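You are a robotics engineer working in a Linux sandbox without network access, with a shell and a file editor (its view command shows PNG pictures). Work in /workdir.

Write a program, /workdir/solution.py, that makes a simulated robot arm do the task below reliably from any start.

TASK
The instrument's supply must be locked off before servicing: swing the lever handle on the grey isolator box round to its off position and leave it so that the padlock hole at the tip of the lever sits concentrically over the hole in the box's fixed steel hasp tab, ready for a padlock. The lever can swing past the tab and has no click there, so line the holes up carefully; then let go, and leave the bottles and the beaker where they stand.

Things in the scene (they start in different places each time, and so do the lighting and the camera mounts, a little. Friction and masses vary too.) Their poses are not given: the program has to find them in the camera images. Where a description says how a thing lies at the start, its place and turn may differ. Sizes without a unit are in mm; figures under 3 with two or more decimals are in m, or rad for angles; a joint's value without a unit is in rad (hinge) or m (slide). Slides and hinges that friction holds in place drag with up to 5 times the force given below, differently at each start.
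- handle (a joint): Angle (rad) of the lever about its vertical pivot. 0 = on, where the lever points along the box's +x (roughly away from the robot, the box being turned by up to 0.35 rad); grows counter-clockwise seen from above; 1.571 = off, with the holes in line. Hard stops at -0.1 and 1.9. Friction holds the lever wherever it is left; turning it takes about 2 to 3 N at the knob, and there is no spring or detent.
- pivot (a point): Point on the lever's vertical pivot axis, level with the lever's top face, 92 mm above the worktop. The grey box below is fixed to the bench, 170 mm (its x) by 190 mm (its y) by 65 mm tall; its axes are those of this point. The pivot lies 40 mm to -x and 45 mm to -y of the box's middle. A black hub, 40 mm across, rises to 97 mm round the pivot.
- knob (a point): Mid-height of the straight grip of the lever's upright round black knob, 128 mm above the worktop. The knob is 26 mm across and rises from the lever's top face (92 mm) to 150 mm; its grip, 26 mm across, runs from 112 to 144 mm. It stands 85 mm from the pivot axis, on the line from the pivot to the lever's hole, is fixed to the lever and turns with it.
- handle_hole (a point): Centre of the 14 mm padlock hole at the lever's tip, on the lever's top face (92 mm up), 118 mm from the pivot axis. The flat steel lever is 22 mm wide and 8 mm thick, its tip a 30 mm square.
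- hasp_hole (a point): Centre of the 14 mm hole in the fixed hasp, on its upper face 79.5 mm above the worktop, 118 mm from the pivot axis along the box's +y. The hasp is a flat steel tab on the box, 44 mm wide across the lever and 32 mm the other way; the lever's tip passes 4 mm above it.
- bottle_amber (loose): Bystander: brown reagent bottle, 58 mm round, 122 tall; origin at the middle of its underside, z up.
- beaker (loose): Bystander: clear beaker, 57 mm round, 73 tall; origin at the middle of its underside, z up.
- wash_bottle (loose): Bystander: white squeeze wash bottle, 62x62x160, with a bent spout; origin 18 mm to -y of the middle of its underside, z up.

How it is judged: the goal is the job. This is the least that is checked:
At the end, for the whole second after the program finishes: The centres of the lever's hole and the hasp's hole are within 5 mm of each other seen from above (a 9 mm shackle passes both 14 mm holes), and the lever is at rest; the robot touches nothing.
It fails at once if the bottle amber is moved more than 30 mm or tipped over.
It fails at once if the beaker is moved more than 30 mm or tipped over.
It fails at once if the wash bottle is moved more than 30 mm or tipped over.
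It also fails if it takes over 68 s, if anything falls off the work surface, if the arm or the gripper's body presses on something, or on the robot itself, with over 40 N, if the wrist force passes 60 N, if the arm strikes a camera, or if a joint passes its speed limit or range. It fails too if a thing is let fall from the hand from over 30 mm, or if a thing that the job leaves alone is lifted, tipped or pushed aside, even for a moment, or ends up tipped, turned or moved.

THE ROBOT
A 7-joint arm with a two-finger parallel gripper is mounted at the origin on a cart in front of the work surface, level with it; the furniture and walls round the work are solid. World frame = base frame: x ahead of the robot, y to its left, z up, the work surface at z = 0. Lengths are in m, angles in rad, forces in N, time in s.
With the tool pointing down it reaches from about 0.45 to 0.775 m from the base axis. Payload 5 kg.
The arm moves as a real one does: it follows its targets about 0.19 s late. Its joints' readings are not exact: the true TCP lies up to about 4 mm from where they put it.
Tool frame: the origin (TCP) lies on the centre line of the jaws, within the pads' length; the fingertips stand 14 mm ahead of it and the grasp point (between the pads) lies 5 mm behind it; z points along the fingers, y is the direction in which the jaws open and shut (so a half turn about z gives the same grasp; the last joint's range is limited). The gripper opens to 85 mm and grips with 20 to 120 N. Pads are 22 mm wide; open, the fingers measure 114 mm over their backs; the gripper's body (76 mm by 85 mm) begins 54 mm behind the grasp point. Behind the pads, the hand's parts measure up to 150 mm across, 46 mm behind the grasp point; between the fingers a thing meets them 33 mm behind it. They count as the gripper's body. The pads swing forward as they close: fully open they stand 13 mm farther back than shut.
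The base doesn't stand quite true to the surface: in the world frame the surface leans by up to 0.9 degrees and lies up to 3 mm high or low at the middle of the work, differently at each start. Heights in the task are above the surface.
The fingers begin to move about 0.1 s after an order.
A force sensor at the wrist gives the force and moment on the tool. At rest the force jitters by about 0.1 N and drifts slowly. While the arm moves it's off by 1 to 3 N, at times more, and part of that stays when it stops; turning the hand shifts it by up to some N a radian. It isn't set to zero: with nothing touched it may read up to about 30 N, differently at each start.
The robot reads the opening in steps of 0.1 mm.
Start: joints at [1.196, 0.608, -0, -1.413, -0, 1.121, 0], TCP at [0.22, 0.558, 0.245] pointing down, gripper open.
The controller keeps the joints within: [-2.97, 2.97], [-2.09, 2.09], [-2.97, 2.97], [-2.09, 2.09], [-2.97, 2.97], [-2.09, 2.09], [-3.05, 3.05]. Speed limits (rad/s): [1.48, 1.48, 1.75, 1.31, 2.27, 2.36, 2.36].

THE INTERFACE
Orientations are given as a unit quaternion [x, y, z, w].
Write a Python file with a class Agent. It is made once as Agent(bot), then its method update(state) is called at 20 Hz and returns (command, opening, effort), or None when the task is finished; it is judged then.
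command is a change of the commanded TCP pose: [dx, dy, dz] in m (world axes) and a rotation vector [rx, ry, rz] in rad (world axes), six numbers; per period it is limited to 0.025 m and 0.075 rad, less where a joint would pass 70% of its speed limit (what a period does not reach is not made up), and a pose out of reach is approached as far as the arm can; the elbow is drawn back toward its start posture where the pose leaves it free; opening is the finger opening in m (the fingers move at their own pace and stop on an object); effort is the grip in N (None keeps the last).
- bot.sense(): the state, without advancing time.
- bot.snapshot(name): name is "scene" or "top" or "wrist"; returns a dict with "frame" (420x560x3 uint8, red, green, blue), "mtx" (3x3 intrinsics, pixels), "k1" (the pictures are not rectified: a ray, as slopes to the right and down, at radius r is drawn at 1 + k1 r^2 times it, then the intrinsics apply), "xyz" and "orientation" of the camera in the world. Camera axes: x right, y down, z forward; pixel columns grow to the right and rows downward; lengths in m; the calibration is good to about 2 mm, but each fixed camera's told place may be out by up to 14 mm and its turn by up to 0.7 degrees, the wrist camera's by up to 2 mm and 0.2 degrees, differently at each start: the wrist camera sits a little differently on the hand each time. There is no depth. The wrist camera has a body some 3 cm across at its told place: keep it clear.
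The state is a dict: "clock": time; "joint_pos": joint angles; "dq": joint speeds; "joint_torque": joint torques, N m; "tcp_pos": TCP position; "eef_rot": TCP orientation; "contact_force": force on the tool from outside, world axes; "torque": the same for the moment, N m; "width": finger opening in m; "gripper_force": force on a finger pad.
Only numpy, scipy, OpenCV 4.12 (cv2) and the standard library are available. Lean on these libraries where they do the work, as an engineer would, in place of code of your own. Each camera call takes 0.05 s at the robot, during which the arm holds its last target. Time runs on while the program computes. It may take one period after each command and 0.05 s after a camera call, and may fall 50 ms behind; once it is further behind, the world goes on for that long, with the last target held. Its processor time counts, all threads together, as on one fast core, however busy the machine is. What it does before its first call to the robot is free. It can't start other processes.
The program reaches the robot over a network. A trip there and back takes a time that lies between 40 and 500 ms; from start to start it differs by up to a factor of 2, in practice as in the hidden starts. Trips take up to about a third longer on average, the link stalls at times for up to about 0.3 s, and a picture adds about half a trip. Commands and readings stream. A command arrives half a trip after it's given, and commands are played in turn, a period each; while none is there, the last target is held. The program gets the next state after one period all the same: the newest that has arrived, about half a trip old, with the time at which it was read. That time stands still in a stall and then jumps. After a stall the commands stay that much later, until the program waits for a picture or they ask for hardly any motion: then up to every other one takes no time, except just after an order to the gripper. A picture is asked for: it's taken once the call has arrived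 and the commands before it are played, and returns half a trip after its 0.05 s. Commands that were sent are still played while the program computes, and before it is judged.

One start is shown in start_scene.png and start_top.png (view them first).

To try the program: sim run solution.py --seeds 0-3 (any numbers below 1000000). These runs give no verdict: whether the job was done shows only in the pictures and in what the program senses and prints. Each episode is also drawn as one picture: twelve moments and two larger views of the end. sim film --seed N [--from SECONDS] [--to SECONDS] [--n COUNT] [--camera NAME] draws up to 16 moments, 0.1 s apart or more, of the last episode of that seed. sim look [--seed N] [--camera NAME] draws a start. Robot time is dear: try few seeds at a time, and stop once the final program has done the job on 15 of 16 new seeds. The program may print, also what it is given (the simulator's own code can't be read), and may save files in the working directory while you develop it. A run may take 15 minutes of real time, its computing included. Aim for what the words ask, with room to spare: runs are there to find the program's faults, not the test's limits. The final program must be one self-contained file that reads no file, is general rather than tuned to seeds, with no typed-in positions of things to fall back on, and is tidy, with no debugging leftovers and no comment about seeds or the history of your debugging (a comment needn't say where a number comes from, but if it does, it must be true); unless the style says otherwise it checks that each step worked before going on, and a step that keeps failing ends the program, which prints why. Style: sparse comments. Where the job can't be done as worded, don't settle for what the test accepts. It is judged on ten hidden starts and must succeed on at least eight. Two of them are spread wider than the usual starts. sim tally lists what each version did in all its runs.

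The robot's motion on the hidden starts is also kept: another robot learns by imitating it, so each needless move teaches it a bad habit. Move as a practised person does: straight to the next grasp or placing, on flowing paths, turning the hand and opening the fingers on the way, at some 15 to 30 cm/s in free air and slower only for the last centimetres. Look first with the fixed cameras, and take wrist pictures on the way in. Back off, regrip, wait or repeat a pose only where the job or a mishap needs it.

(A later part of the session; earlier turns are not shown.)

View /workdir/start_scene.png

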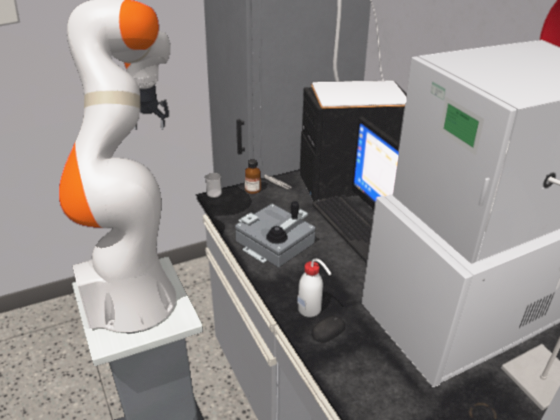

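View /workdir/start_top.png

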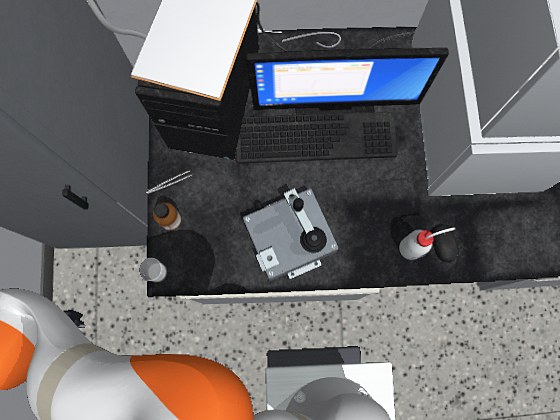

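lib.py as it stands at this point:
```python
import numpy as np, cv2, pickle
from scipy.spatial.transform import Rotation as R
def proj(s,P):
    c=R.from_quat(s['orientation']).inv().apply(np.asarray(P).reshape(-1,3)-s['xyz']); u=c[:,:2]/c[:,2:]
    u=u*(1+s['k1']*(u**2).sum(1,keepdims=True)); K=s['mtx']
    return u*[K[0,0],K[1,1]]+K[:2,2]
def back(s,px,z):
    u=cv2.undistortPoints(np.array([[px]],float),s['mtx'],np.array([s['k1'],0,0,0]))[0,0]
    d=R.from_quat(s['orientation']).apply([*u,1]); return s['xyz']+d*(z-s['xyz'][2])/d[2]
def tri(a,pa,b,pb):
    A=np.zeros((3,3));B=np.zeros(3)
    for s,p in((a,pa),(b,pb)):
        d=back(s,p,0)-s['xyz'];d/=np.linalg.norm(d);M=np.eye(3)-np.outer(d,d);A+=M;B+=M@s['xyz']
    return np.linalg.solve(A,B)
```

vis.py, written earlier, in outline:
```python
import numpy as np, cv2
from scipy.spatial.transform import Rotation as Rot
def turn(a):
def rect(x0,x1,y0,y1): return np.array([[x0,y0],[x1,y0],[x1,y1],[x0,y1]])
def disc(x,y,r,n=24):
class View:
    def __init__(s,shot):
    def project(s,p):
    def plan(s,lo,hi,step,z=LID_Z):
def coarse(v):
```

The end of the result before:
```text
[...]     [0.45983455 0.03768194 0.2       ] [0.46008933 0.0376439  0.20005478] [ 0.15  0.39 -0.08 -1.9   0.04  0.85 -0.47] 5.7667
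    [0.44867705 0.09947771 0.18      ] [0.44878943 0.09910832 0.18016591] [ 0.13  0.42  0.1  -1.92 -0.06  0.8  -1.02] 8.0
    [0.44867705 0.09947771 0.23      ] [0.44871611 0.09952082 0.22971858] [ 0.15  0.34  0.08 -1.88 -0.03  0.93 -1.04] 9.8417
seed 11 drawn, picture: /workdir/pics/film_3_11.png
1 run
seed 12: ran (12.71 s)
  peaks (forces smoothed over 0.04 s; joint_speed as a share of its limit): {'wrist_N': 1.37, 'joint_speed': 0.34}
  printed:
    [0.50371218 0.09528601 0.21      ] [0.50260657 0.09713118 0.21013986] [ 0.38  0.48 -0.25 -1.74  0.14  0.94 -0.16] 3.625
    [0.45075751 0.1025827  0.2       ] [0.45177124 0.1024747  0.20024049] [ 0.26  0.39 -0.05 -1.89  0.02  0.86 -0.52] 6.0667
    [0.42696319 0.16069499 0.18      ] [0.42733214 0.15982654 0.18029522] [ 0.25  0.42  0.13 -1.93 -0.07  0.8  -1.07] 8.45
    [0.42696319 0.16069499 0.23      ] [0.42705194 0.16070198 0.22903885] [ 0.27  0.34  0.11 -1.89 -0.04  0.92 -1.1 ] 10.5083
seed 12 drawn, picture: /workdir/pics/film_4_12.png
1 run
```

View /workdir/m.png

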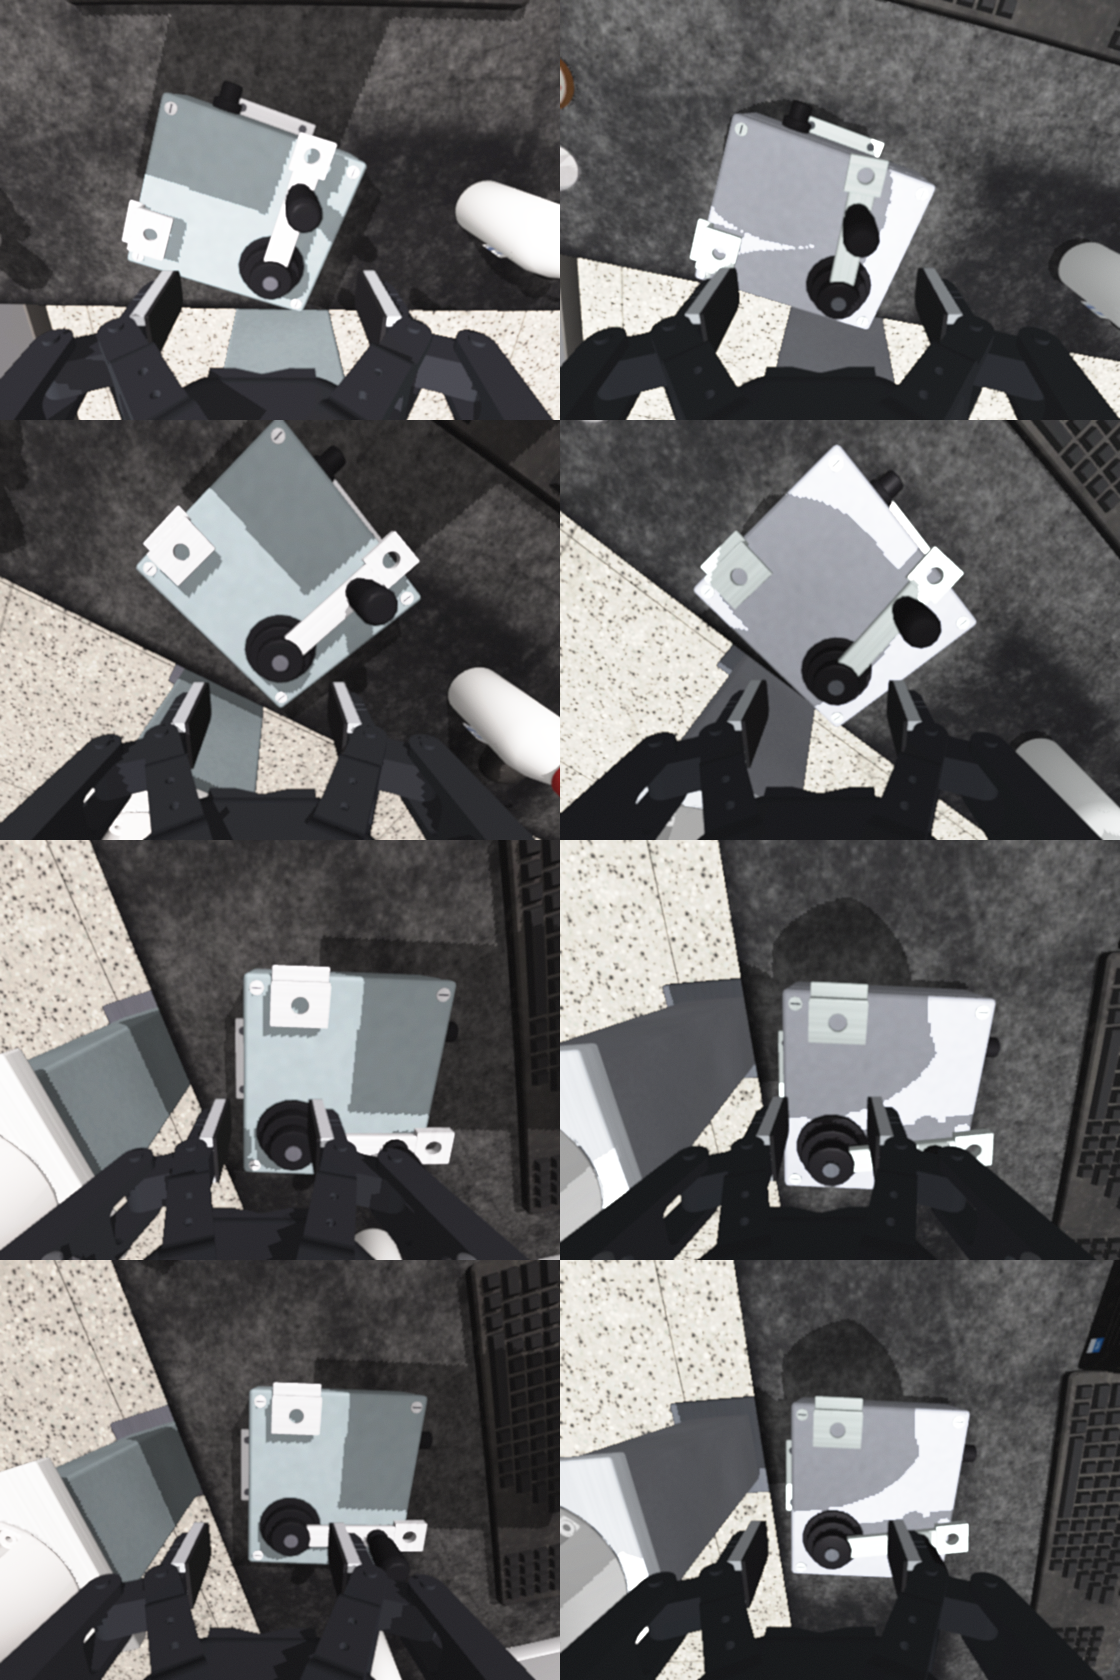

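```bash
cd /workdir; python3 -c "
from lib import *
A=pickle.load(open('data/h_0.pkl','rb'));B=pickle.load(open('data/h_1.pkl','rb'))
z=lambda d,x,y:cv2.resize(d['frame'][y:y+300,x:x+300,::-1],None,fx=3,fy=3,interpolation=cv2.INTER_CUBIC)
cv2.imwrite('m.png',np.vstack([np.hstack([z(A[2],130,0),z(B[2],125,10)]),np.hstack([z(A[1],100,50),z(B[3],180,100)])]))"
```

View /workdir/m.png

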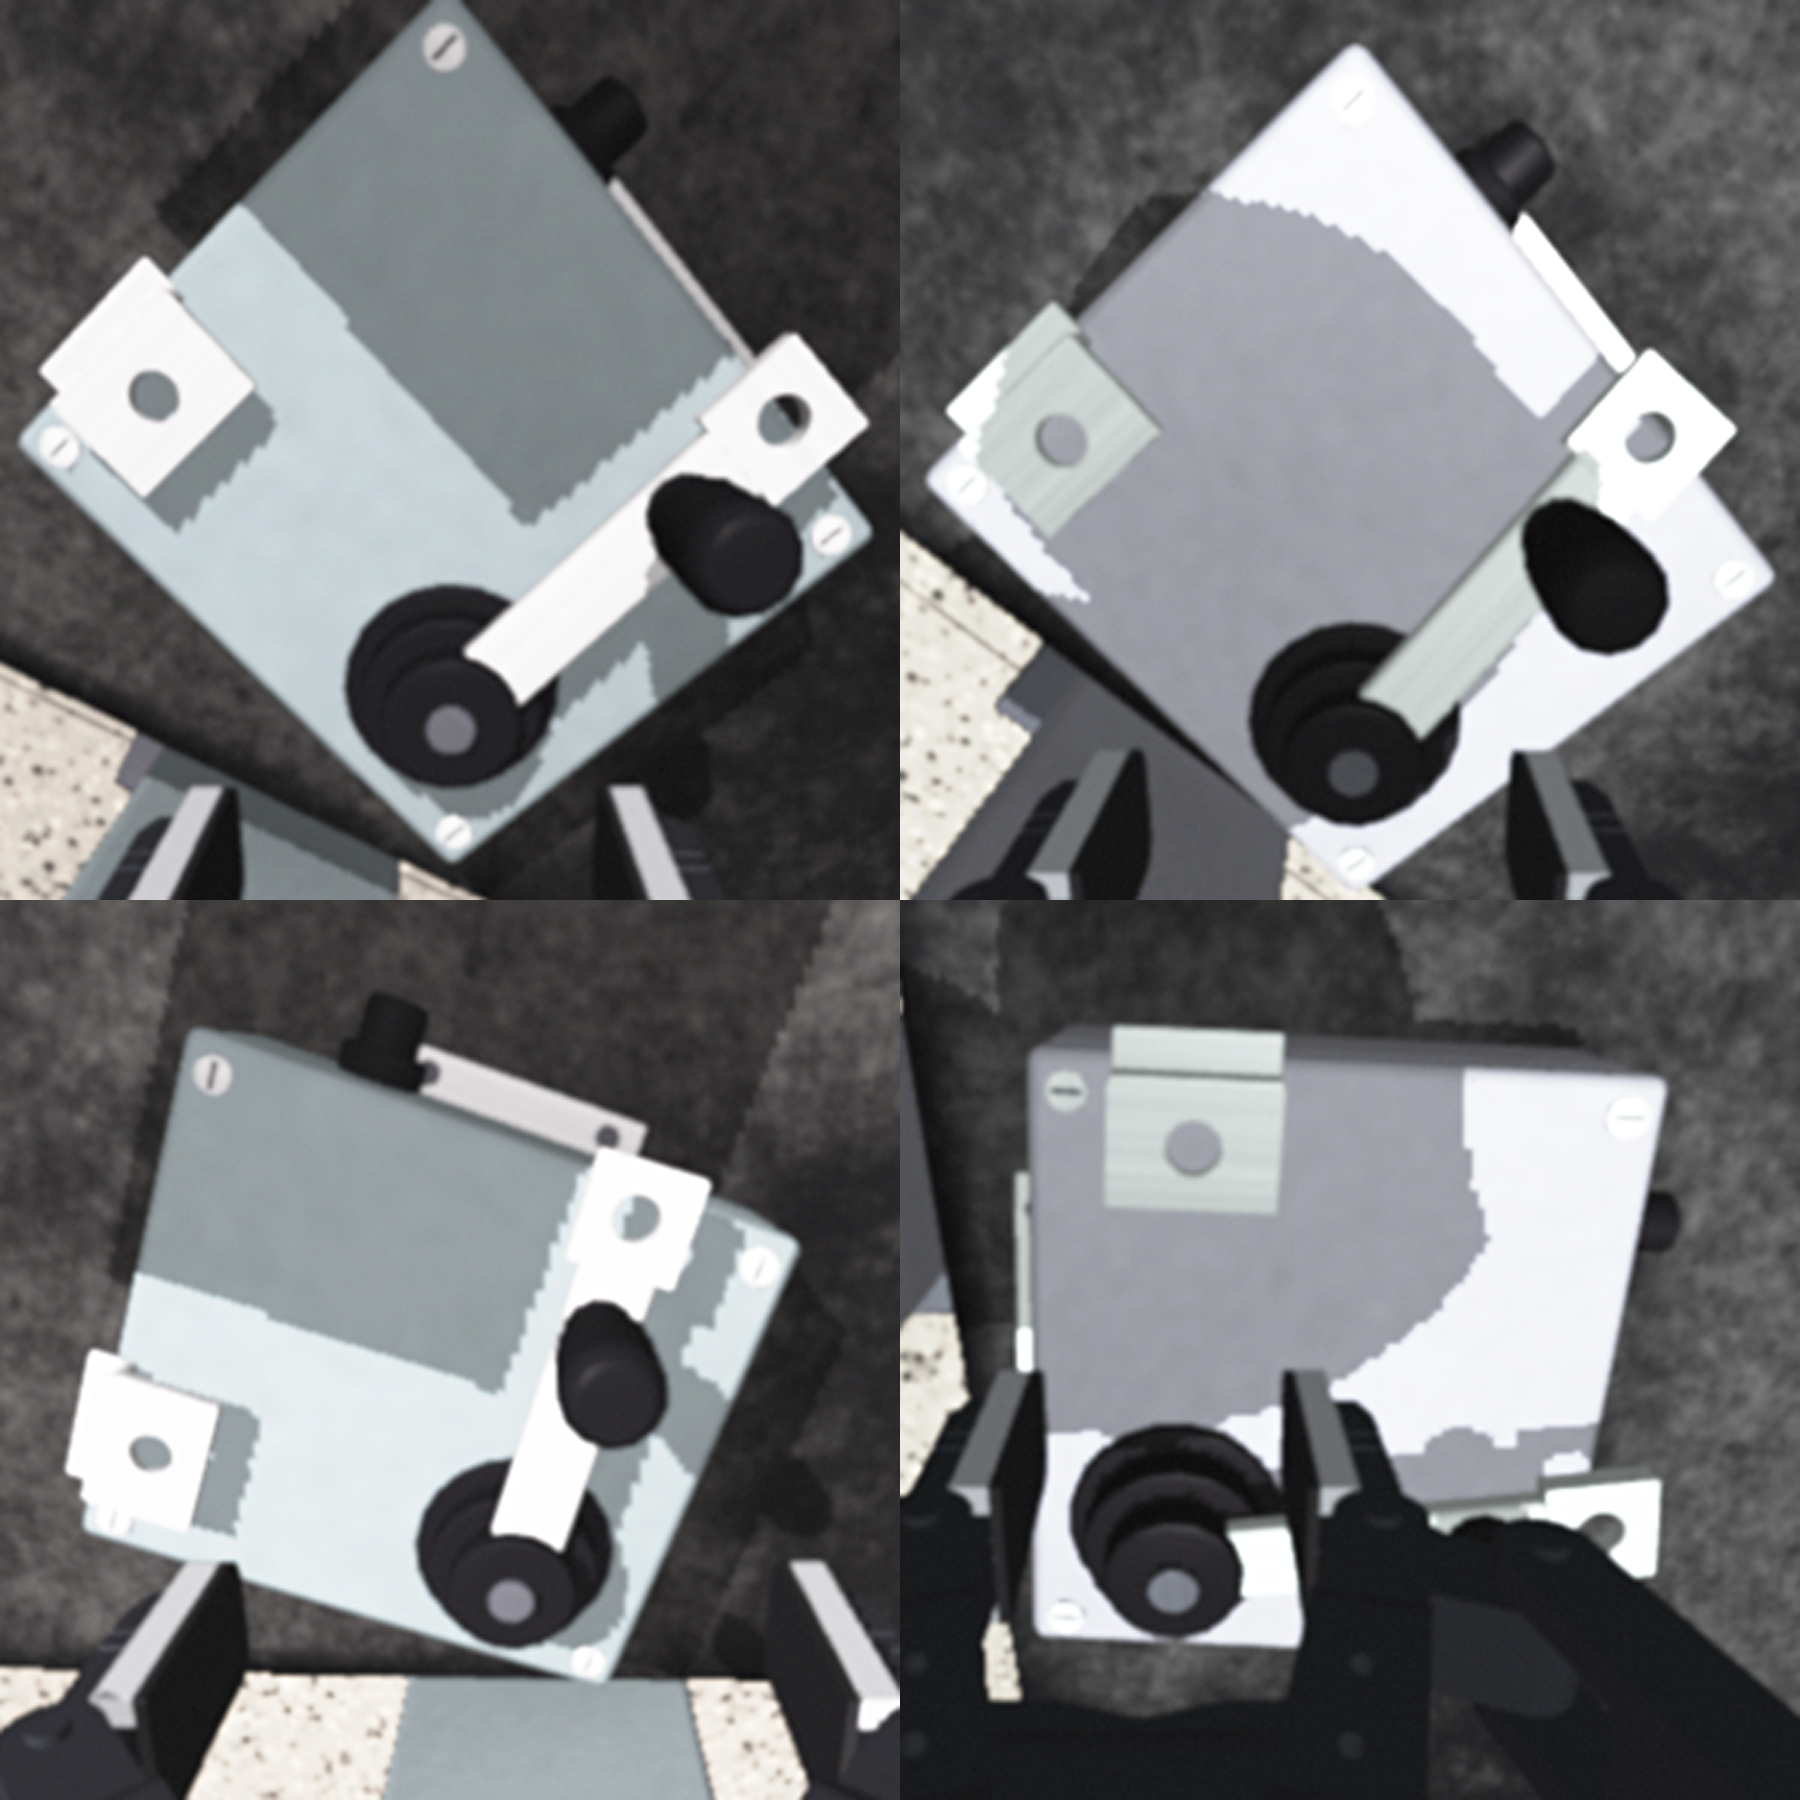

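```bash
cd /workdir; cat > vis.py <<'E'
import cv2
import numpy as np
from scipy.spatial.transform import Rotation

cv2.setNumThreads(1)

# Isolator geometry, in the box's axes with the origin on the worktop under the pivot.
LID = (-0.045, 0.125, -0.050, 0.140)
LID_Z = 0.065
HASP_Z = 0.0795
LEVER_Z = 0.092
HOLE_ARM = 0.118
HOLE_RADIUS = 0.007
KNOB_ARM = 0.085
OFF = np.pi / 2
HUB_PROFILE = ((0.065, 0.032), (0.070, 0.032), (0.097, 0.020))
KNOB_PROFILE = ((0.092, 0.009), (0.112, 0.013), (0.120, 0.013), (0.128, 0.013),
                (0.136, 0.013), (0.144, 0.013), (0.150, 0.009))

# A box estimate is the vector [x, y, z, yaw, lean x, lean y, lever angle].
YAW, ANGLE = 3, 6


def spin(angle):
    c, s = np.cos(angle), np.sin(angle)
    return np.array([[c, -s, 0], [s, c, 0], [0, 0, 1]])


def box_to_world(box, points, on_lever=False):
    points = np.asarray(points, float)
    points = np.where(np.asarray(on_lever)[..., None], points @ spin(box[ANGLE]).T, points)
    lean = Rotation.from_rotvec([box[4], box[5], 0]).as_matrix()
    return points @ (lean @ spin(box[YAW])).T + box[:3]


def rectangle(x0, x1, y0, y1, z):
    return np.array([[x0, y0, z], [x1, y0, z], [x1, y1, z], [x0, y1, z]])


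def circle(x, y, z, radius, count=32):
    a = np.arange(count) * 2 * np.pi / count
    return np.c_[x + radius * np.cos(a), y + radius * np.sin(a), np.full(count, z)]


# An edge sample is a row [point, direction]; seen from above, its left side is the brighter.
def line_edge(a, b, z, spacing=0.003):
    a, b = np.r_[a, z], np.r_[b, z]
    length = np.linalg.norm(b - a)
    count = max(2, round(length / spacing))
    return np.c_[np.linspace(a, b, count), np.tile((b - a) / length, (count, 1))]


def round_edge(x, y, z, radius, count=32, dark=True):
    points = circle(x, y, z, radius, count)
    along = np.cross([0, 0, 1], points - [x, y, z]) / radius
    return np.c_[points, -along if dark else along]


def flat_edges():
    x0, x1, y0, y1 = LID
    rim, gap = LID_Z - 0.002, 0.007
    lid = [line_edge((x0 + gap, y0), (x1 - gap, y0), rim, 0.006),
           line_edge((x1, y0 + gap), (x1, y1 - gap), rim, 0.006),
           line_edge((x1 - gap, y1), (0.028, y1), rim, 0.006),
           line_edge((x0, y1 - gap), (x0, y0 + gap), rim, 0.006)]
    cap = [round_edge(0, 0, 0.099, 0.006, 12, dark=False)]
    hasp = [line_edge((-0.020, 0.102), (0.020, 0.102), HASP_Z),
            line_edge((0.022, 0.104), (0.022, 0.132), HASP_Z, 0.002),
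            line_edge((-0.022, 0.132), (-0.022, 0.104), HASP_Z, 0.002),
            round_edge(0, HOLE_ARM, HASP_Z, HOLE_RADIUS, 20)]
    lever = [line_edge((0.023, -0.011), (0.101, -0.011), LEVER_Z),
             line_edge((0.101, 0.011), (0.023, 0.011), LEVER_Z),
             line_edge((0.105, -0.015), (0.131, -0.015), LEVER_Z),
             line_edge((0.133, -0.013), (0.133, 0.013), LEVER_Z),
             line_edge((0.131, 0.015), (0.105, 0.015), LEVER_Z),
             round_edge(HOLE_ARM, 0, LEVER_Z, HOLE_RADIUS, 20)]
    return {"lid": np.vstack(lid), "cap": np.vstack(cap), "hasp": np.vstack(hasp),
            "lever": np.vstack(lever)}


EDGES = flat_edges()
EDGES["hub"] = np.vstack([round_edge(0, 0, z, r, 40) for z, r in HUB_PROFILE])
EDGES["knob"] = np.vstack([round_edge(KNOB_ARM, 0, z, r, 40) for z, r in KNOB_PROFILE])
ON_LEVER = ("lever", "knob")
COVERED_BY = {"lid": ("hasp", "bar", "tip", "hub", "knob"), "hasp": ("bar", "tip", "knob"),
              "hub": ("bar", "knob"), "cap": ("knob",), "lever": ("knob",), "knob": ()}
BODIES = {"hasp": (rectangle(-0.022, 0.022, 0.102, 0.148, HASP_Z), False),
          "bar": (np.vstack([rectangle(0.015, 0.103, -0.011, 0.011, z) for z in (0.084, LEVER_Z)]), True),
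          "tip": (np.vstack([rectangle(0.103, 0.133, -0.015, 0.015, z) for z in (0.084, LEVER_Z)]), True),
          "hub": (EDGES["hub"][:, :3], False),
          "knob": (EDGES["knob"][:, :3], True)}


class View:
    """A picture and its camera; `hand` is the hand's (position, rotation, opening) for the wrist."""

    def __init__(self, shot, hand=None):
        self.grey = shot["frame"].astype(np.float32).mean(axis=2)
        self.log = np.log(self.grey + 20)
        self.mtx = np.asarray(shot["mtx"])
        self.k1 = shot["k1"]
        self.xyz = np.asarray(shot["xyz"])
        self.axes = Rotation.from_quat(shot["orientation"]).as_matrix()
        self.hand = hand

    def project(self, points):
        local = (points - self.xyz) @ self.axes
        ray = local[..., :2] / np.maximum(local[..., 2:], 1e-3)
        ray = ray * (1 + self.k1 * (ray ** 2).sum(-1, keepdims=True))
        return ray * np.diag(self.mtx)[:2] + self.mtx[:2, 2]

    @staticmethod
    def sample(image, pixels):
        return cv2.remap(image, pixels.astype(np.float32), None, cv2.INTER_LINEAR,
                         borderMode=cv2.BORDER_REPLICATE)

    def sees(self, points):
        pixels = self.project(points)
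        seen = np.all((pixels > 6) & (pixels < np.array(self.grey.shape[::-1]) - 7), axis=-1)
        if self.hand is not None:
            position, rotation, opening = self.hand
            eye = rotation.apply(self.xyz - position, inverse=True)
            ray = rotation.apply(points - self.xyz, inverse=True)
            for x in (0.013, -0.013):
                hit = eye + ray * ((x - eye[0]) / np.minimum(ray[:, :1], -1e-6))
                finger = (hit[:, 2] < 0.018) & (np.abs(hit[:, 1]) > opening / 2 - 0.003)
                seen &= ~finger & (hit[:, 2] > -0.04)
        return seen


def search_box(view, low, high, yaws, step):
    """Correlate the lid's pattern with a plan view; returns (score, box estimate)."""
    half = round(0.145 / step)
    middle = np.array([(LID[0] + LID[1]) / 2, (LID[2] + LID[3]) / 2, 0])
    x, y = np.meshgrid(*(np.arange(a - half * step, b + half * step, step) for a, b in zip(low, high)))
    plan = view.sample(view.log, view.project(np.dstack([x, y, np.full_like(x, LID_Z)])))
    best = (-1, None)
    for yaw in yaws:
        pattern = np.zeros((2 * half + 1,) * 2, np.uint8)
        for shape, grey in ((rectangle(*LID, 0), 200), (circle(0, 0, 0, HUB_PROFILE[0][1]), 0),
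                            (BODIES["hasp"][0], 240)):
            corners = ((shape - middle) @ spin(yaw).T)[:, :2] / step + half
            cv2.fillPoly(pattern, [np.round(corners * 16).astype(np.int32)], grey, cv2.LINE_AA, 4)
        match = cv2.matchTemplate(plan, pattern.astype(np.float32), cv2.TM_CCOEFF_NORMED)
        _, score, _, at = cv2.minMaxLoc(match)
        if score > best[0]:
            pivot = np.r_[np.add(low, np.multiply(at, step)), 0] - spin(yaw) @ middle
            best = (score, np.r_[pivot, yaw, 0, 0, 0])
    return best


def search_lever(view, box):
    """The lever angle that best shows a bright bar and a black knob."""
    bar = [[x, y, LEVER_Z] for x in np.linspace(0.024, 0.054, 8) for y in (-0.007, 0, 0.007)]
    knob = np.vstack([circle(KNOB_ARM, 0, z, 0.009, 8) for z in (0.115, 0.13, 0.144)])
    angles = np.arange(-0.2, 2.0, 0.015)
    points = box_to_world(box, np.array([np.vstack([bar, knob]) @ spin(a).T for a in angles]))
    shade = view.sample(view.log, view.project(points))
    return angles[np.argmax(shade[:, :len(bar)].mean(1) - shade[:, len(bar):].mean(1))]


def visible_edges(view, box):
    """The model's edge samples that should show, and the part each belongs to."""
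    def outline(points, on_lever):
        return view.project(box_to_world(box, points, on_lever)).astype(np.float32)

    hulls = {name: cv2.convexHull(outline(*body)) for name, body in BODIES.items()}
    samples, parts = [], []
    for name, edge in EDGES.items():
        if name in ("hub", "knob"):
            edge = edge[cv2.convexHull(outline(*BODIES[name]), returnPoints=False).ravel()]
        points = box_to_world(box, edge[:, :3], name in ON_LEVER)
        seen = view.sees(points)
        pixels = view.project(points).tolist()
        for cover in COVERED_BY[name]:
            seen &= [cv2.pointPolygonTest(hulls[cover], p, True) < -2 for p in pixels]
        samples.append(edge[seen])
        parts += [name] * int(seen.sum())
    return np.vstack(samples), np.array(parts)


def fit_box(view, box, spread, reaches, dbg=None):
    """Pull the model's edges onto the picture's. `box` is also the prior, with the given spread.

    Returns the estimate and, for each part, the share of its visible edge that was matched.
    """
    prior, box = box, box.copy()
    for reach in reaches:
        edge, parts = visible_edges(view, box)
        on_lever = np.isin(parts, ON_LEVER)

        def pixels(estimate, shift=0.0):
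            return view.project(box_to_world(estimate, edge[:, :3] + shift * edge[:, 3:], on_lever))

        at = pixels(box)
        along = pixels(box, 1e-3) - at
        normal = np.c_[along[:, 1], -along[:, 0]] / np.linalg.norm(along, axis=1, keepdims=True)
        offsets = np.arange(-reach - 1.5, reach + 1.6, 0.25)
        profile = view.sample(view.grey, at[:, None] + offsets[:, None] * normal[:, None])
        profile = cv2.GaussianBlur(profile, (9, 1), 2)
        rise, offsets = profile[:, 8:] - profile[:, :-8], offsets[4:-4]
        peak = (rise[:, 1:-1] >= rise[:, :-2]) & (rise[:, 1:-1] > rise[:, 2:])
        rise, offsets = rise[:, 1:-1] * peak, offsets[1:-1]
        pick = np.argmax(np.sqrt(np.maximum(rise, 0)) * np.exp(-(offsets / reach) ** 2), axis=1)
        found = offsets[pick]
        trust = np.clip((rise[np.arange(len(pick)), pick] - 3) / 15, 0, 1)

        slope = np.stack([((pixels(box + d) - at) * normal).sum(1) for d in np.eye(7) * 1e-5], 1) / 1e-5
        change = np.zeros(7)
        for scale in (reach, reach / 2, reach / 3, reach / 4):
            weight = trust / (1 + ((found - slope @ change) / scale) ** 2)
            change = np.linalg.solve((slope.T * weight) @ slope + np.diag(spread ** -2.0),
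                                     slope.T @ (weight * found) + (prior - box) / spread ** 2)
        box += change
    matched = (trust > 0) & (np.abs(found - slope @ change) < 1.5)
    if dbg is not None: dbg.update(at=at,normal=normal,found=found,trust=trust,parts=parts,edge=edge,res=found-slope@change)
    return box, {name: matched[parts == name].mean() for name in set(parts)}
E
cat > draw.py <<'E'
import cv2,numpy as np
def draw(shot,d,size=300,z=3):
    c=np.clip(((d['at'].min(0)+d['at'].max(0))/2-size/2).astype(int),0,[560-size,420-size])
    f=cv2.resize(shot['frame'][c[1]:c[1]+size,c[0]:c[0]+size,::-1],None,fx=z,fy=z,interpolation=cv2.INTER_CUBIC)
    for a,t,r in zip(d['at'],d['trust'],d['res']):
        p=((a-c+.5)*z-.5)*16;cv2.circle(f,(int(p[0]),int(p[1])),24,(0,200,0) if t>0 and abs(r)<1 else (0,0,255),-1,cv2.LINE_AA,4)
    return f
E
cat > t2.py <<'E'
from vis import *;from draw import *;import pickle,time
np.set_printoptions(precision=4,suppress=True,linewidth=150)
I=[]
for k in (0,1):
    D=pickle.load(open(f'data/h_{k}.pkl','rb'))
    v=View(D[0]);sc,b0=search_box(v,(.3,-.4),(.75,.45),np.arange(-.77,.78,.07),.004);b0[6]=search_lever(v,b0);print('top',sc,b0)
    for j in (2,1,3,4):
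        s=D[j];st=s['st'];t=time.time();v=View(s,(st['tcp_pos'],Rotation.from_quat(st['eef_rot']),st['width']))
        c=box_to_world(b0,[.04,.045,0])[:2]
        sc,b=search_box(v,c-.05,c+.05,b0[3]+np.arange(-.12,.121,.03),.002);b[6]=search_lever(v,b)
        if j>2:b[6]=B[6]
        d={};b1,m=fit_box(v,b,np.array([.02,.02,.005,.1,.01,.01,.1]),(10,8,6,4,3,2),d)
        if j==2:B=b1
        print(j,round(sc,2),b,b1,round(time.time()-t,3));print('   ',{str(n):(round(float(m[n]),2),round(float(np.median(d['res'][d['parts']==n])),2)) for n in sorted(m)})
        if j<3:I.append(draw(s,d))
cv2.imwrite('m.png',np.vstack([np.hstack(I[:2]),np.hstack(I[2:])]))
E
python3 t2.py
```

View /workdir/m.png

```text
top 0.7547394037246704 [ 0.4251  0.0198  0.     -0.28    0.      0.     -0.005 ]
2 0.61 [ 0.4462  0.0193  0.     -0.31    0.      0.      0.025 ] [ 0.4445  0.0177 -0.0045 -0.3127 -0.009  -0.0133  0.0373] 0.054
    {'cap': (0.67, -0.9), 'hasp': (0.98, -0.23), 'hub': (0.95, 0.33), 'knob': (0.96, -0.19), 'lever': (0.87, -0.36), 'lid': (0.9, 0.13)}
1 0.59 [ 0.4462  0.0173  0.     -0.31    0.      0.      1.99  ] [ 0.4422  0.0183 -0.0045 -0.3141 -0.0009 -0.0011  1.9177] 0.048
    {'cap': (0.58, -1.0), 'hasp': (0.93, -0.23), 'hub': (0.85, -0.25), 'knob': (0.33, -2.09), 'lever': (0.17, -0.36), 'lid': (0.85, -0.03)}
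3 0.65 [ 0.4471  0.0198  0.     -0.28    0.      0.      0.0373] [ 0.446   0.0184 -0.0035 -0.3157 -0.0036 -0.0057  0.0373] 0.039
    {'cap': (0.86, -1.15), 'hasp': (0.92, -0.22), 'hub': (0.94, 0.18), 'lid': (0.79, 0.23)}
4 0.65 [ 0.4471  0.0198  0.     -0.28    0.      0.      0.0373] [ 0.4464  0.0185 -0.0044 -0.3147 -0.0009 -0.0066  0.0565] 0.04
    {'cap': (0.92, -0.93), 'hasp': (0.95, -0.42), 'hub': (0.89, -0.33), 'lever': (0.8, -0.39), 'lid': (0.84, 0.01)}
top 0.7546364068984985 [ 0.421   0.0779  0.     -0.07    0.      0.      0.115 ]
2 0.5 [ 0.4225  0.0686  0.     -0.13    0.      0.      0.22  ] [ 0.4225  0.0691  0.001  -0.1153 -0.0084 -0.0116  0.1592] 0.044
    {'cap': (0.67, -1.0), 'hasp': (0.9, 0.27), 'hub': (0.89, -0.34), 'knob': (0.98, -0.52), 'lever': (0.7, -0.45), 'lid': (0.86, 0.06)}
1 0.48 [ 0.4205  0.0686  0.     -0.13    0.      0.      0.205 ] [ 0.4218  0.0678  0.0007 -0.1135 -0.0126 -0.0083  0.1524] 0.044
    {'cap': (0.67, -0.88), 'hasp': (0.94, -0.21), 'hub': (1.0, -0.25), 'knob': (1.0, -0.24), 'lever': (0.99, -0.01), 'lid': (0.86, -0.01)}
3 0.52 [ 0.4217  0.0692  0.     -0.1     0.      0.      0.1592] [ 0.4219  0.07    0.002  -0.1194 -0.008  -0.0079  0.1946] 0.049
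    {'hasp': (1.0, -0.0), 'hub': (1.0, -0.06), 'lever': (1.0, -0.16), 'lid': (0.76, 0.01)}
4 0.58 [ 0.4217  0.0692  0.     -0.1     0.      0.      0.1592] [ 0.4223  0.0697  0.0009 -0.1172 -0.0082 -0.0096  0.1755] 0.047
    {'cap': (1.0, -0.75), 'hasp': (1.0, 0.04), 'hub': (0.73, -0.46), 'lever': (1.0, -0.02), 'lid': (0.84, 0.03)}
```

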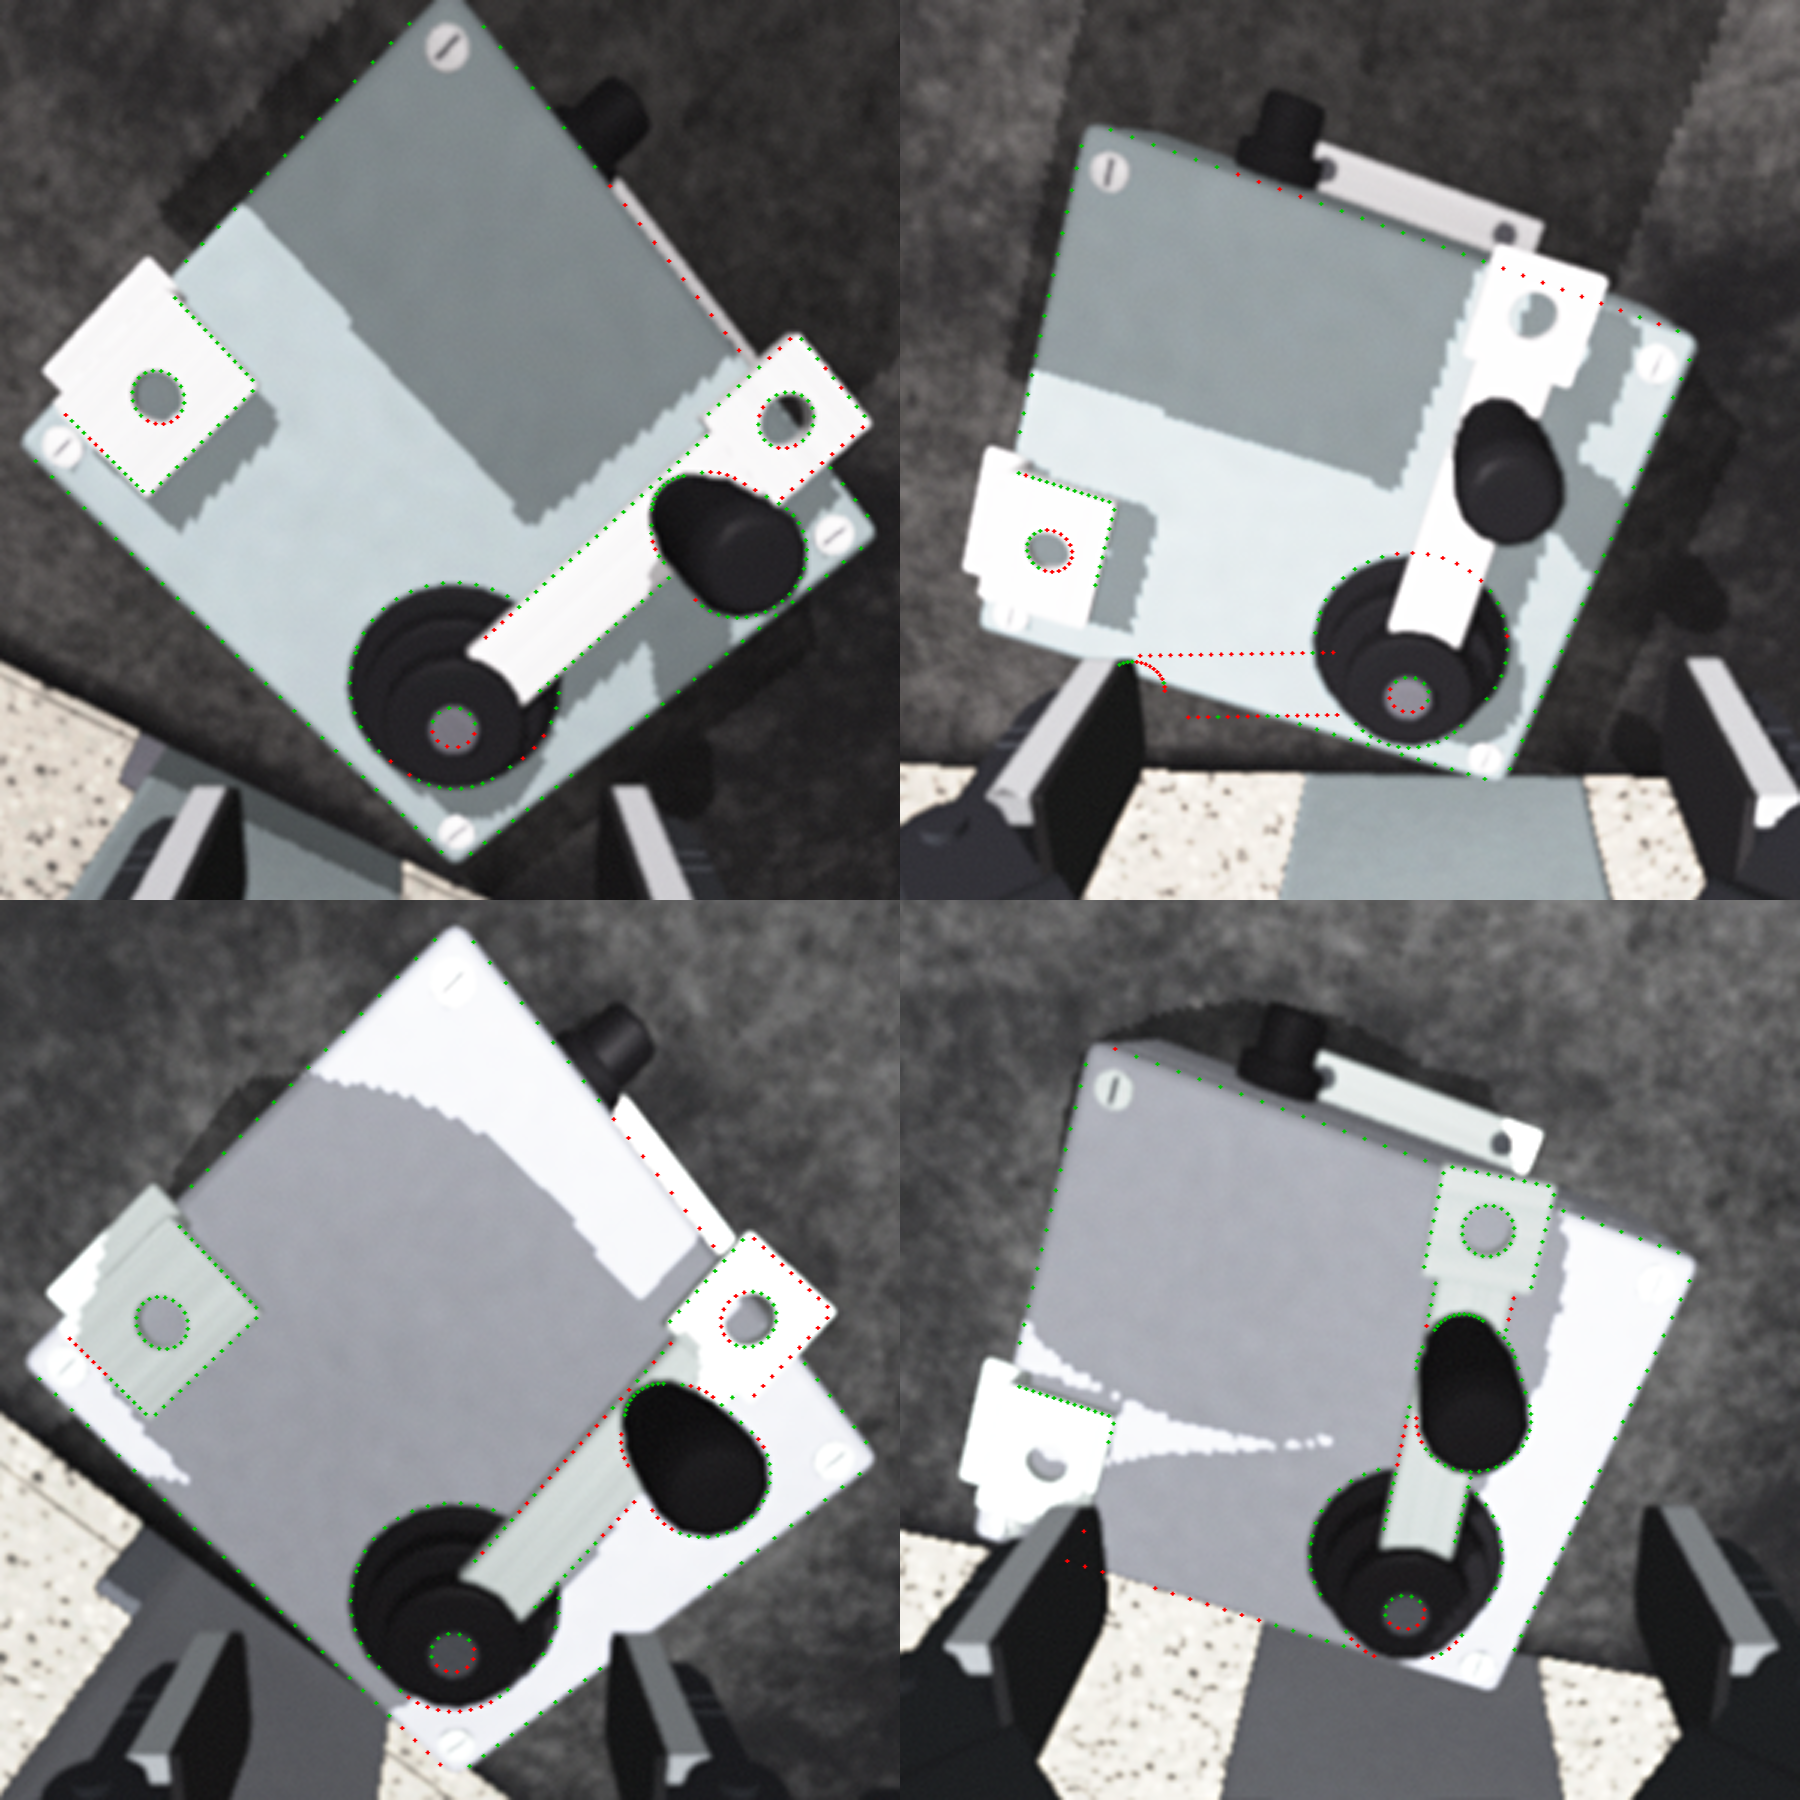

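```bash
cd /workdir; python3 - <<'E'
s=open('vis.py').read()
s=s.replace("round_edge(0, 0, 0.099, 0.006, 12","round_edge(0, 0, 0.100, 0.007, 12")
s=s.replace("""    shade = view.sample(view.log, view.project(points))
    return angles[np.argmax(shade[:, :len(bar)].mean(1) - shade[:, len(bar):].mean(1))]
""","""    shade = view.sample(view.log, view.project(points))
    seen = view.sees(points.reshape(-1, 3)).reshape(shade.shape)
    shade = np.where(seen, shade, np.median(shade[:, :len(bar)]))
    return angles[np.argmax(shade[:, :len(bar)].mean(1) - shade[:, len(bar):].mean(1))]
""")
s=s.replace(", dbg=None","").replace("    if dbg is not None: dbg.update(at=at,normal=normal,found=found,trust=trust,parts=parts,edge=edge,res=found-slope@change)\n","")
s='"""Swing the isolator\'s lever to off and line its padlock hole up with the hasp\'s."""\n'+s
s=s.replace('''YAW, ANGLE = 3, 6
''','''YAW, ANGLE = 3, 6

PERIOD = 0.05
SHOULDER = np.array([0, 0, 0.36])
HAND_LENGTH = 0.286
MIN_WRIST_REACH = 0.425

LOOK_Z = 0.21
GRIP_Z = 0.126
CLEAR_Z = 0.19
GRIP_PITCH = 0.17  # draws the wrist camera back over the box, clear of what stands round it
OPEN = 0.056
GRIP_FORCE = 30
AIM = 0.001
ACCEPT = 0.0025
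TRIES = 3
''')
s+='''

def hand_pose(position, yaw, pitch=0.0):
    """Fingers down with the camera toward `yaw`, leaning a little where the elbow would fold fully."""
    rotation = Rotation.from_euler("ZYX", [yaw, -pitch, np.pi])
    wrist = position - rotation.apply([0, 0, HAND_LENGTH]) - SHOULDER
    short = max(0.0, MIN_WRIST_REACH - np.linalg.norm(wrist))
    axis = np.cross([0, 0, 1], wrist) / np.linalg.norm(wrist[:2])
    return position, Rotation.from_rotvec(axis * short / HAND_LENGTH) * rotation


def grip_pose(box, angle, height=GRIP_Z):
    position = box_to_world(box, spin(angle) @ [KNOB_ARM, 0, height])
    return hand_pose(position, box[YAW] + angle, GRIP_PITCH)


def curve(start, end, corners=()):
    """A Bezier path between two poses, as a function of progress from 0 to 1."""
    turn = (end[1] * start[1].inv()).as_rotvec()

    def path(u):
        points = np.array([start[0], *corners, end[0]])
        while len(points) > 1:
            points = (1 - u) * points[:-1] + u * points[1:]
        turned = 1 - (1 - u) ** (len(corners) or 1)
        return points[0], Rotation.from_rotvec(turn * turned) * start[1]

    return path


def pace(duration, speed_up, slow_down):
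    """Progress at each period of a move that eases in, cruises and eases out."""
    t = (np.arange(int(np.ceil((duration + (speed_up + slow_down) / 2) / PERIOD))) + 0.5) * PERIOD
    ease = np.clip([t / speed_up, (t[-1] + PERIOD / 2 - t) / slow_down], 0, 1)
    speed = np.prod(np.sin(ease * np.pi / 2) ** 2, axis=0)
    return np.cumsum(speed) / speed.sum()


def miss(box):
    """How far the lever's hole lies past the hasp's, along its swing."""
    return (box[ANGLE] - OFF) * HOLE_ARM


class Mishap(Exception):
    pass


class Agent:
    def __init__(self, bot):
        self.bot = bot
        self.state = None
        self.target = None
        self.opening = OPEN
        self.steps = self.job()

    def update(self, state):
        self.state = state
        return next(self.steps, None)

    def job(self):
        self.target = self.measured_pose()
        try:
            yield from self.lock_off(self.find_box())
        except Mishap as mishap:
            print(f"Giving up: {mishap}.")

    def lock_off(self, box):
        yield from self.go_to_look(box)
        box = yield from self.measure_box(box)
        for _ in range(TRIES):
            try:
                yield from self.grip_knob(box)
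                box = yield from self.line_up(box)
            except Mishap as mishap:
                print(f"Backing off: {mishap}.")
                yield from self.settle()
                yield from self.let_go(box)
                yield from self.go_to_look(box)
                box = yield from self.measure_box(box)
                continue
            yield from self.let_go(box)
            box = yield from self.measure_lever(box, box[ANGLE])
            if abs(miss(box)) < ACCEPT:
                print(f"Lever is off; the holes are {abs(miss(box)) * 1000:.1f} mm apart.")
                return
        raise Mishap(f"the holes were not lined up in {TRIES} tries")

    def find_box(self):
        for name in ("top", "top", "scene"):
            view = View(self.bot.snapshot(name))
            score, box = search_box(view, (0.3, -0.45), (0.78, 0.45), np.linspace(-0.77, 0.77, 23), 0.004)
            if score > 0.45:
                box[ANGLE] = search_lever(view, box)
                return box
        raise Mishap("the fixed cameras do not show the isolator box")

    def wrist_view(self):
        return View(self.bot.snapshot("wrist"), (*self.target, self.opening or 0.026))

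    def measure_box(self, rough):
        middle = box_to_world(rough, rectangle(*LID, 0).mean(axis=0))[:2]
        spread = np.array([0.02, 0.02, 0.005, 0.1, 0.01, 0.01, 0.1])
        for _ in range(TRIES):
            yield from self.hold(2)
            view = self.wrist_view()
            _, box = search_box(view, middle - 0.05, middle + 0.05,
                                rough[YAW] + np.linspace(-0.12, 0.12, 7), 0.0025)
            box[ANGLE] = search_lever(view, box)
            box, matched = fit_box(view, box, spread, (10, 8, 6, 4, 3, 2))
            if min(matched.get(part, 0) for part in ("lid", "hub", "knob")) > 0.5:
                return box
        raise Mishap("the wrist camera cannot make out the box and its lever")

    def measure_lever(self, known, angle):
        spread = np.array([0.003, 0.003, 0.002, 0.01, 0.005, 0.005, 0.05])
        for _ in range(TRIES):
            yield from self.hold(2)
            seen, matched = fit_box(self.wrist_view(), np.r_[known[:ANGLE], angle], spread, (12, 8, 5, 3, 2))
            if (max(matched.get("lid", 0), matched.get("hasp", 0)) > 0.5
                    and max(matched.get("lever", 0), matched.get("knob", 0)) > 0.5):
                return np.r_[known[:ANGLE], seen[ANGLE]]
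        raise Mishap("the wrist camera cannot make out the lever and the hasp")

    def go_to_look(self, box):
        """To a spot just short of the knob, from where hub, lever and hasp all show."""
        start = self.target[0]
        end = box_to_world(box, [0.035, 0.03, LOOK_Z])
        corner = (start + end) / 2
        corner[:2] *= max(1.0, 0.47 / np.linalg.norm(corner[:2]))
        yield from self.move(curve(self.target, hand_pose(end, box[YAW] + 0.7), [corner]), 0.28, 0.5, 0.6)

    def grip_knob(self, box):
        end = grip_pose(box, box[ANGLE])
        above = np.r_[end[0][:2], self.target[0][2]]
        yield from self.move(curve(self.target, end, [above, (above + end[0]) / 2]), 0.16, 0.3, 0.6, 20)
        self.opening = 0.0
        for _ in range(50):
            yield from self.hold(1)
            if self.state["width"] < 0.034 and self.state["gripper_force"] > GRIP_FORCE / 3:
                break
        if not 0.02 < self.state["width"] < 0.034:
            raise Mishap("the fingers did not close on the knob")

    def line_up(self, box):
        angle, turn = box[ANGLE], OFF - box[ANGLE]
        for _ in range(5):
            yield from self.move(lambda u: grip_pose(box, angle + turn * u), 0.09, 0.3,
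                                 np.clip(abs(turn), 0.3, 0.7), 40)
            angle += turn
            box = yield from self.measure_lever(box, OFF)
            if abs(miss(box)) < AIM:
                break
            turn = OFF - box[ANGLE]
        return box

    def let_go(self, box):
        self.opening = OPEN
        yield from self.hold(5)
        position, rotation = self.target
        clear = np.r_[position[:2], max(position[2], box[2] + CLEAR_Z)]
        yield from self.move(curve(self.target, (clear, rotation)), 0.18, 0.3, 0.3)

    def move(self, path, speed, speed_up, slow_down, force_limit=np.inf):
        grid = np.linspace(0, 1, 21)
        poses = [path(u) for u in grid]
        times = np.cumsum([0] + [max(np.linalg.norm(b[0] - a[0]) / speed,
                                     (b[1] * a[1].inv()).magnitude() / 1.1, 1e-6)
                                 for a, b in zip(poses, poses[1:])])
        for progress in pace(times[-1], speed_up, slow_down):
            if np.linalg.norm(self.state["contact_force"] - self.free_force) > force_limit:
                raise Mishap("the hand met too much force")
            yield self.command(path(np.interp(progress * times[-1], times, grid)))

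    def command(self, pose):
        step = np.r_[pose[0] - self.target[0], (pose[1] * self.target[1].inv()).as_rotvec()]
        self.target = pose
        return step, self.opening, GRIP_FORCE

    def hold(self, periods):
        for _ in range(periods):
            yield self.command(self.target)

    def settle(self):
        yield from self.hold(15)

    def measured_pose(self):
        return np.array(self.state["tcp_pos"]), Rotation.from_quat(self.state["eef_rot"])
'''
s=s.replace("""        self.target = self.measured_pose()
""","""        self.target = self.measured_pose()
        self.free_force = np.array(self.state["contact_force"])
""").replace("        self.opening = OPEN\n        self.steps","        self.free_force = None\n        self.opening = OPEN\n        self.steps")
open('solution.py','w').write(s)
E
cat > wrap.txt <<'E'

import pickle as _pk, time as _tm, os as _os
_Base=Agent; _fit=fit_box; _LOG={'shots':[],'fits':[],'st':[]}
def fit_box(view,box,spread,reaches):
    b,m=_fit(view,box,spread,reaches)
    _LOG['fits'].append(dict(shot=len(_LOG['shots'])-1,hand=view.hand,prior=box.copy(),spread=spread,reaches=reaches,out=b.copy()))
    print('fit',np.round(b,4).tolist(),'miss %.2f'%(miss(b)*1e3),{str(k):round(float(m[k]),2) for k in sorted(m)})
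    return b,m
class _Bot:
    def __init__(s,b): s.b=b
    def sense(s): return s.b.sense()
    def snapshot(s,n):
        r=s.b.snapshot(n);_LOG['shots'].append(r);return r
class Agent(_Base):
    def __init__(s,bot): super().__init__(_Bot(bot))
    def update(s,st):
        r=super().update(st)
        _LOG['st'].append((st,s.target,s.opening,len(_LOG['shots'])))
        if r is None:
            n='/workdir/data/r_%d.pkl'%(_tm.time()*10%1e7);_pk.dump(_LOG,open(n,'wb'));print(n,'q4min %.3f'%min(x[0]['joint_pos'][3] for x in _LOG['st']))
        return r
E
cat solution.py wrap.txt > dev.py; sim run dev.py --seeds 11-12
```

```text
seed 11: ran (18.48 s)
  peaks (forces smoothed over 0.04 s; joint_speed as a share of its limit): {'wrist_N': 41.82, 'joint_speed': 0.45}
  printed:
    fit [0.444, 0.0178, -0.0047, -0.3143, -0.0054, -0.0115, 0.0392] miss -180.72 {'cap': 1.0, 'hasp': 0.98, 'hub': 0.97, 'knob': 0.98, 'lever': 0.81, 'lid': 0.9}
    fit [0.4462, 0.0184, -0.0044, -0.3145, -0.0041, -0.0103, 1.5511] miss -2.32 {'hasp': 0.58, 'knob': 1.0, 'lever': 0.58, 'lid': 1.0}
    Backing off: the hand met too much force.
    fit [0.4437, 0.0176, -0.0044, -0.3153, -0.0058, -0.0098, 1.5575] miss -1.57 {'cap': 1.0, 'hasp': 0.9, 'hub': 0.97, 'knob': 0.94, 'lever': 0.74, 'lid': 0.9}
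    fit [0.4462, 0.0189, -0.004, -0.3166, -0.0042, -0.0087, 1.5639] miss -0.81 {'hasp': 0.6, 'knob': 0.95, 'lever': 0.61, 'lid': 1.0}
    fit [0.4467, 0.0187, -0.0042, -0.3151, -0.0059, -0.0104, 1.5696] miss -0.14 {'hasp': 0.63, 'hub': 1.0, 'knob': 0.96, 'lever': 0.67, 'lid': 0.77}
    Lever is off; the holes are 0.1 mm apart.
    /workdir/data/r_2139807.pkl q4min -1.954
seed 12: ran (12.85 s)
  peaks (forces smoothed over 0.04 s; joint_speed as a share of its limit): {'wrist_N': 23.86, 'joint_speed': 0.39}
  printed:
    fit [0.4223, 0.0691, 0.001, -0.1147, -0.007, -0.0093, 0.158] miss -166.71 {'cap': 1.0, 'hasp': 0.79, 'hub': 0.89, 'knob': 0.96, 'lever': 0.64, 'lid': 0.89}
    fit [0.4226, 0.0695, 0.0013, -0.1165, -0.0068, -0.0119, 1.55] miss -2.45 {'hasp': 1.0, 'knob': 0.72, 'lever': 0.68, 'lid': 1.0}
    fit [0.4223, 0.0696, 0.0019, -0.1171, -0.0064, -0.0096, 1.5787] miss 0.93 {'hasp': 1.0, 'knob': 0.61, 'lever': 0.7, 'lid': 0.97}
    fit [0.4227, 0.0695, 0.0009, -0.1173, -0.01, -0.013, 1.5839] miss 1.54 {'hasp': 1.0, 'hub': 1.0, 'knob': 1.0, 'lever': 0.8, 'lid': 0.74}
    Lever is off; the holes are 1.5 mm apart.
    /workdir/data/r_2139736.pkl q4min -2.009
seed 11 drawn, picture: /workdir/pics/film_6_11.png
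seed 12 drawn, picture: /workdir/pics/film_6_12.png
2 run
```

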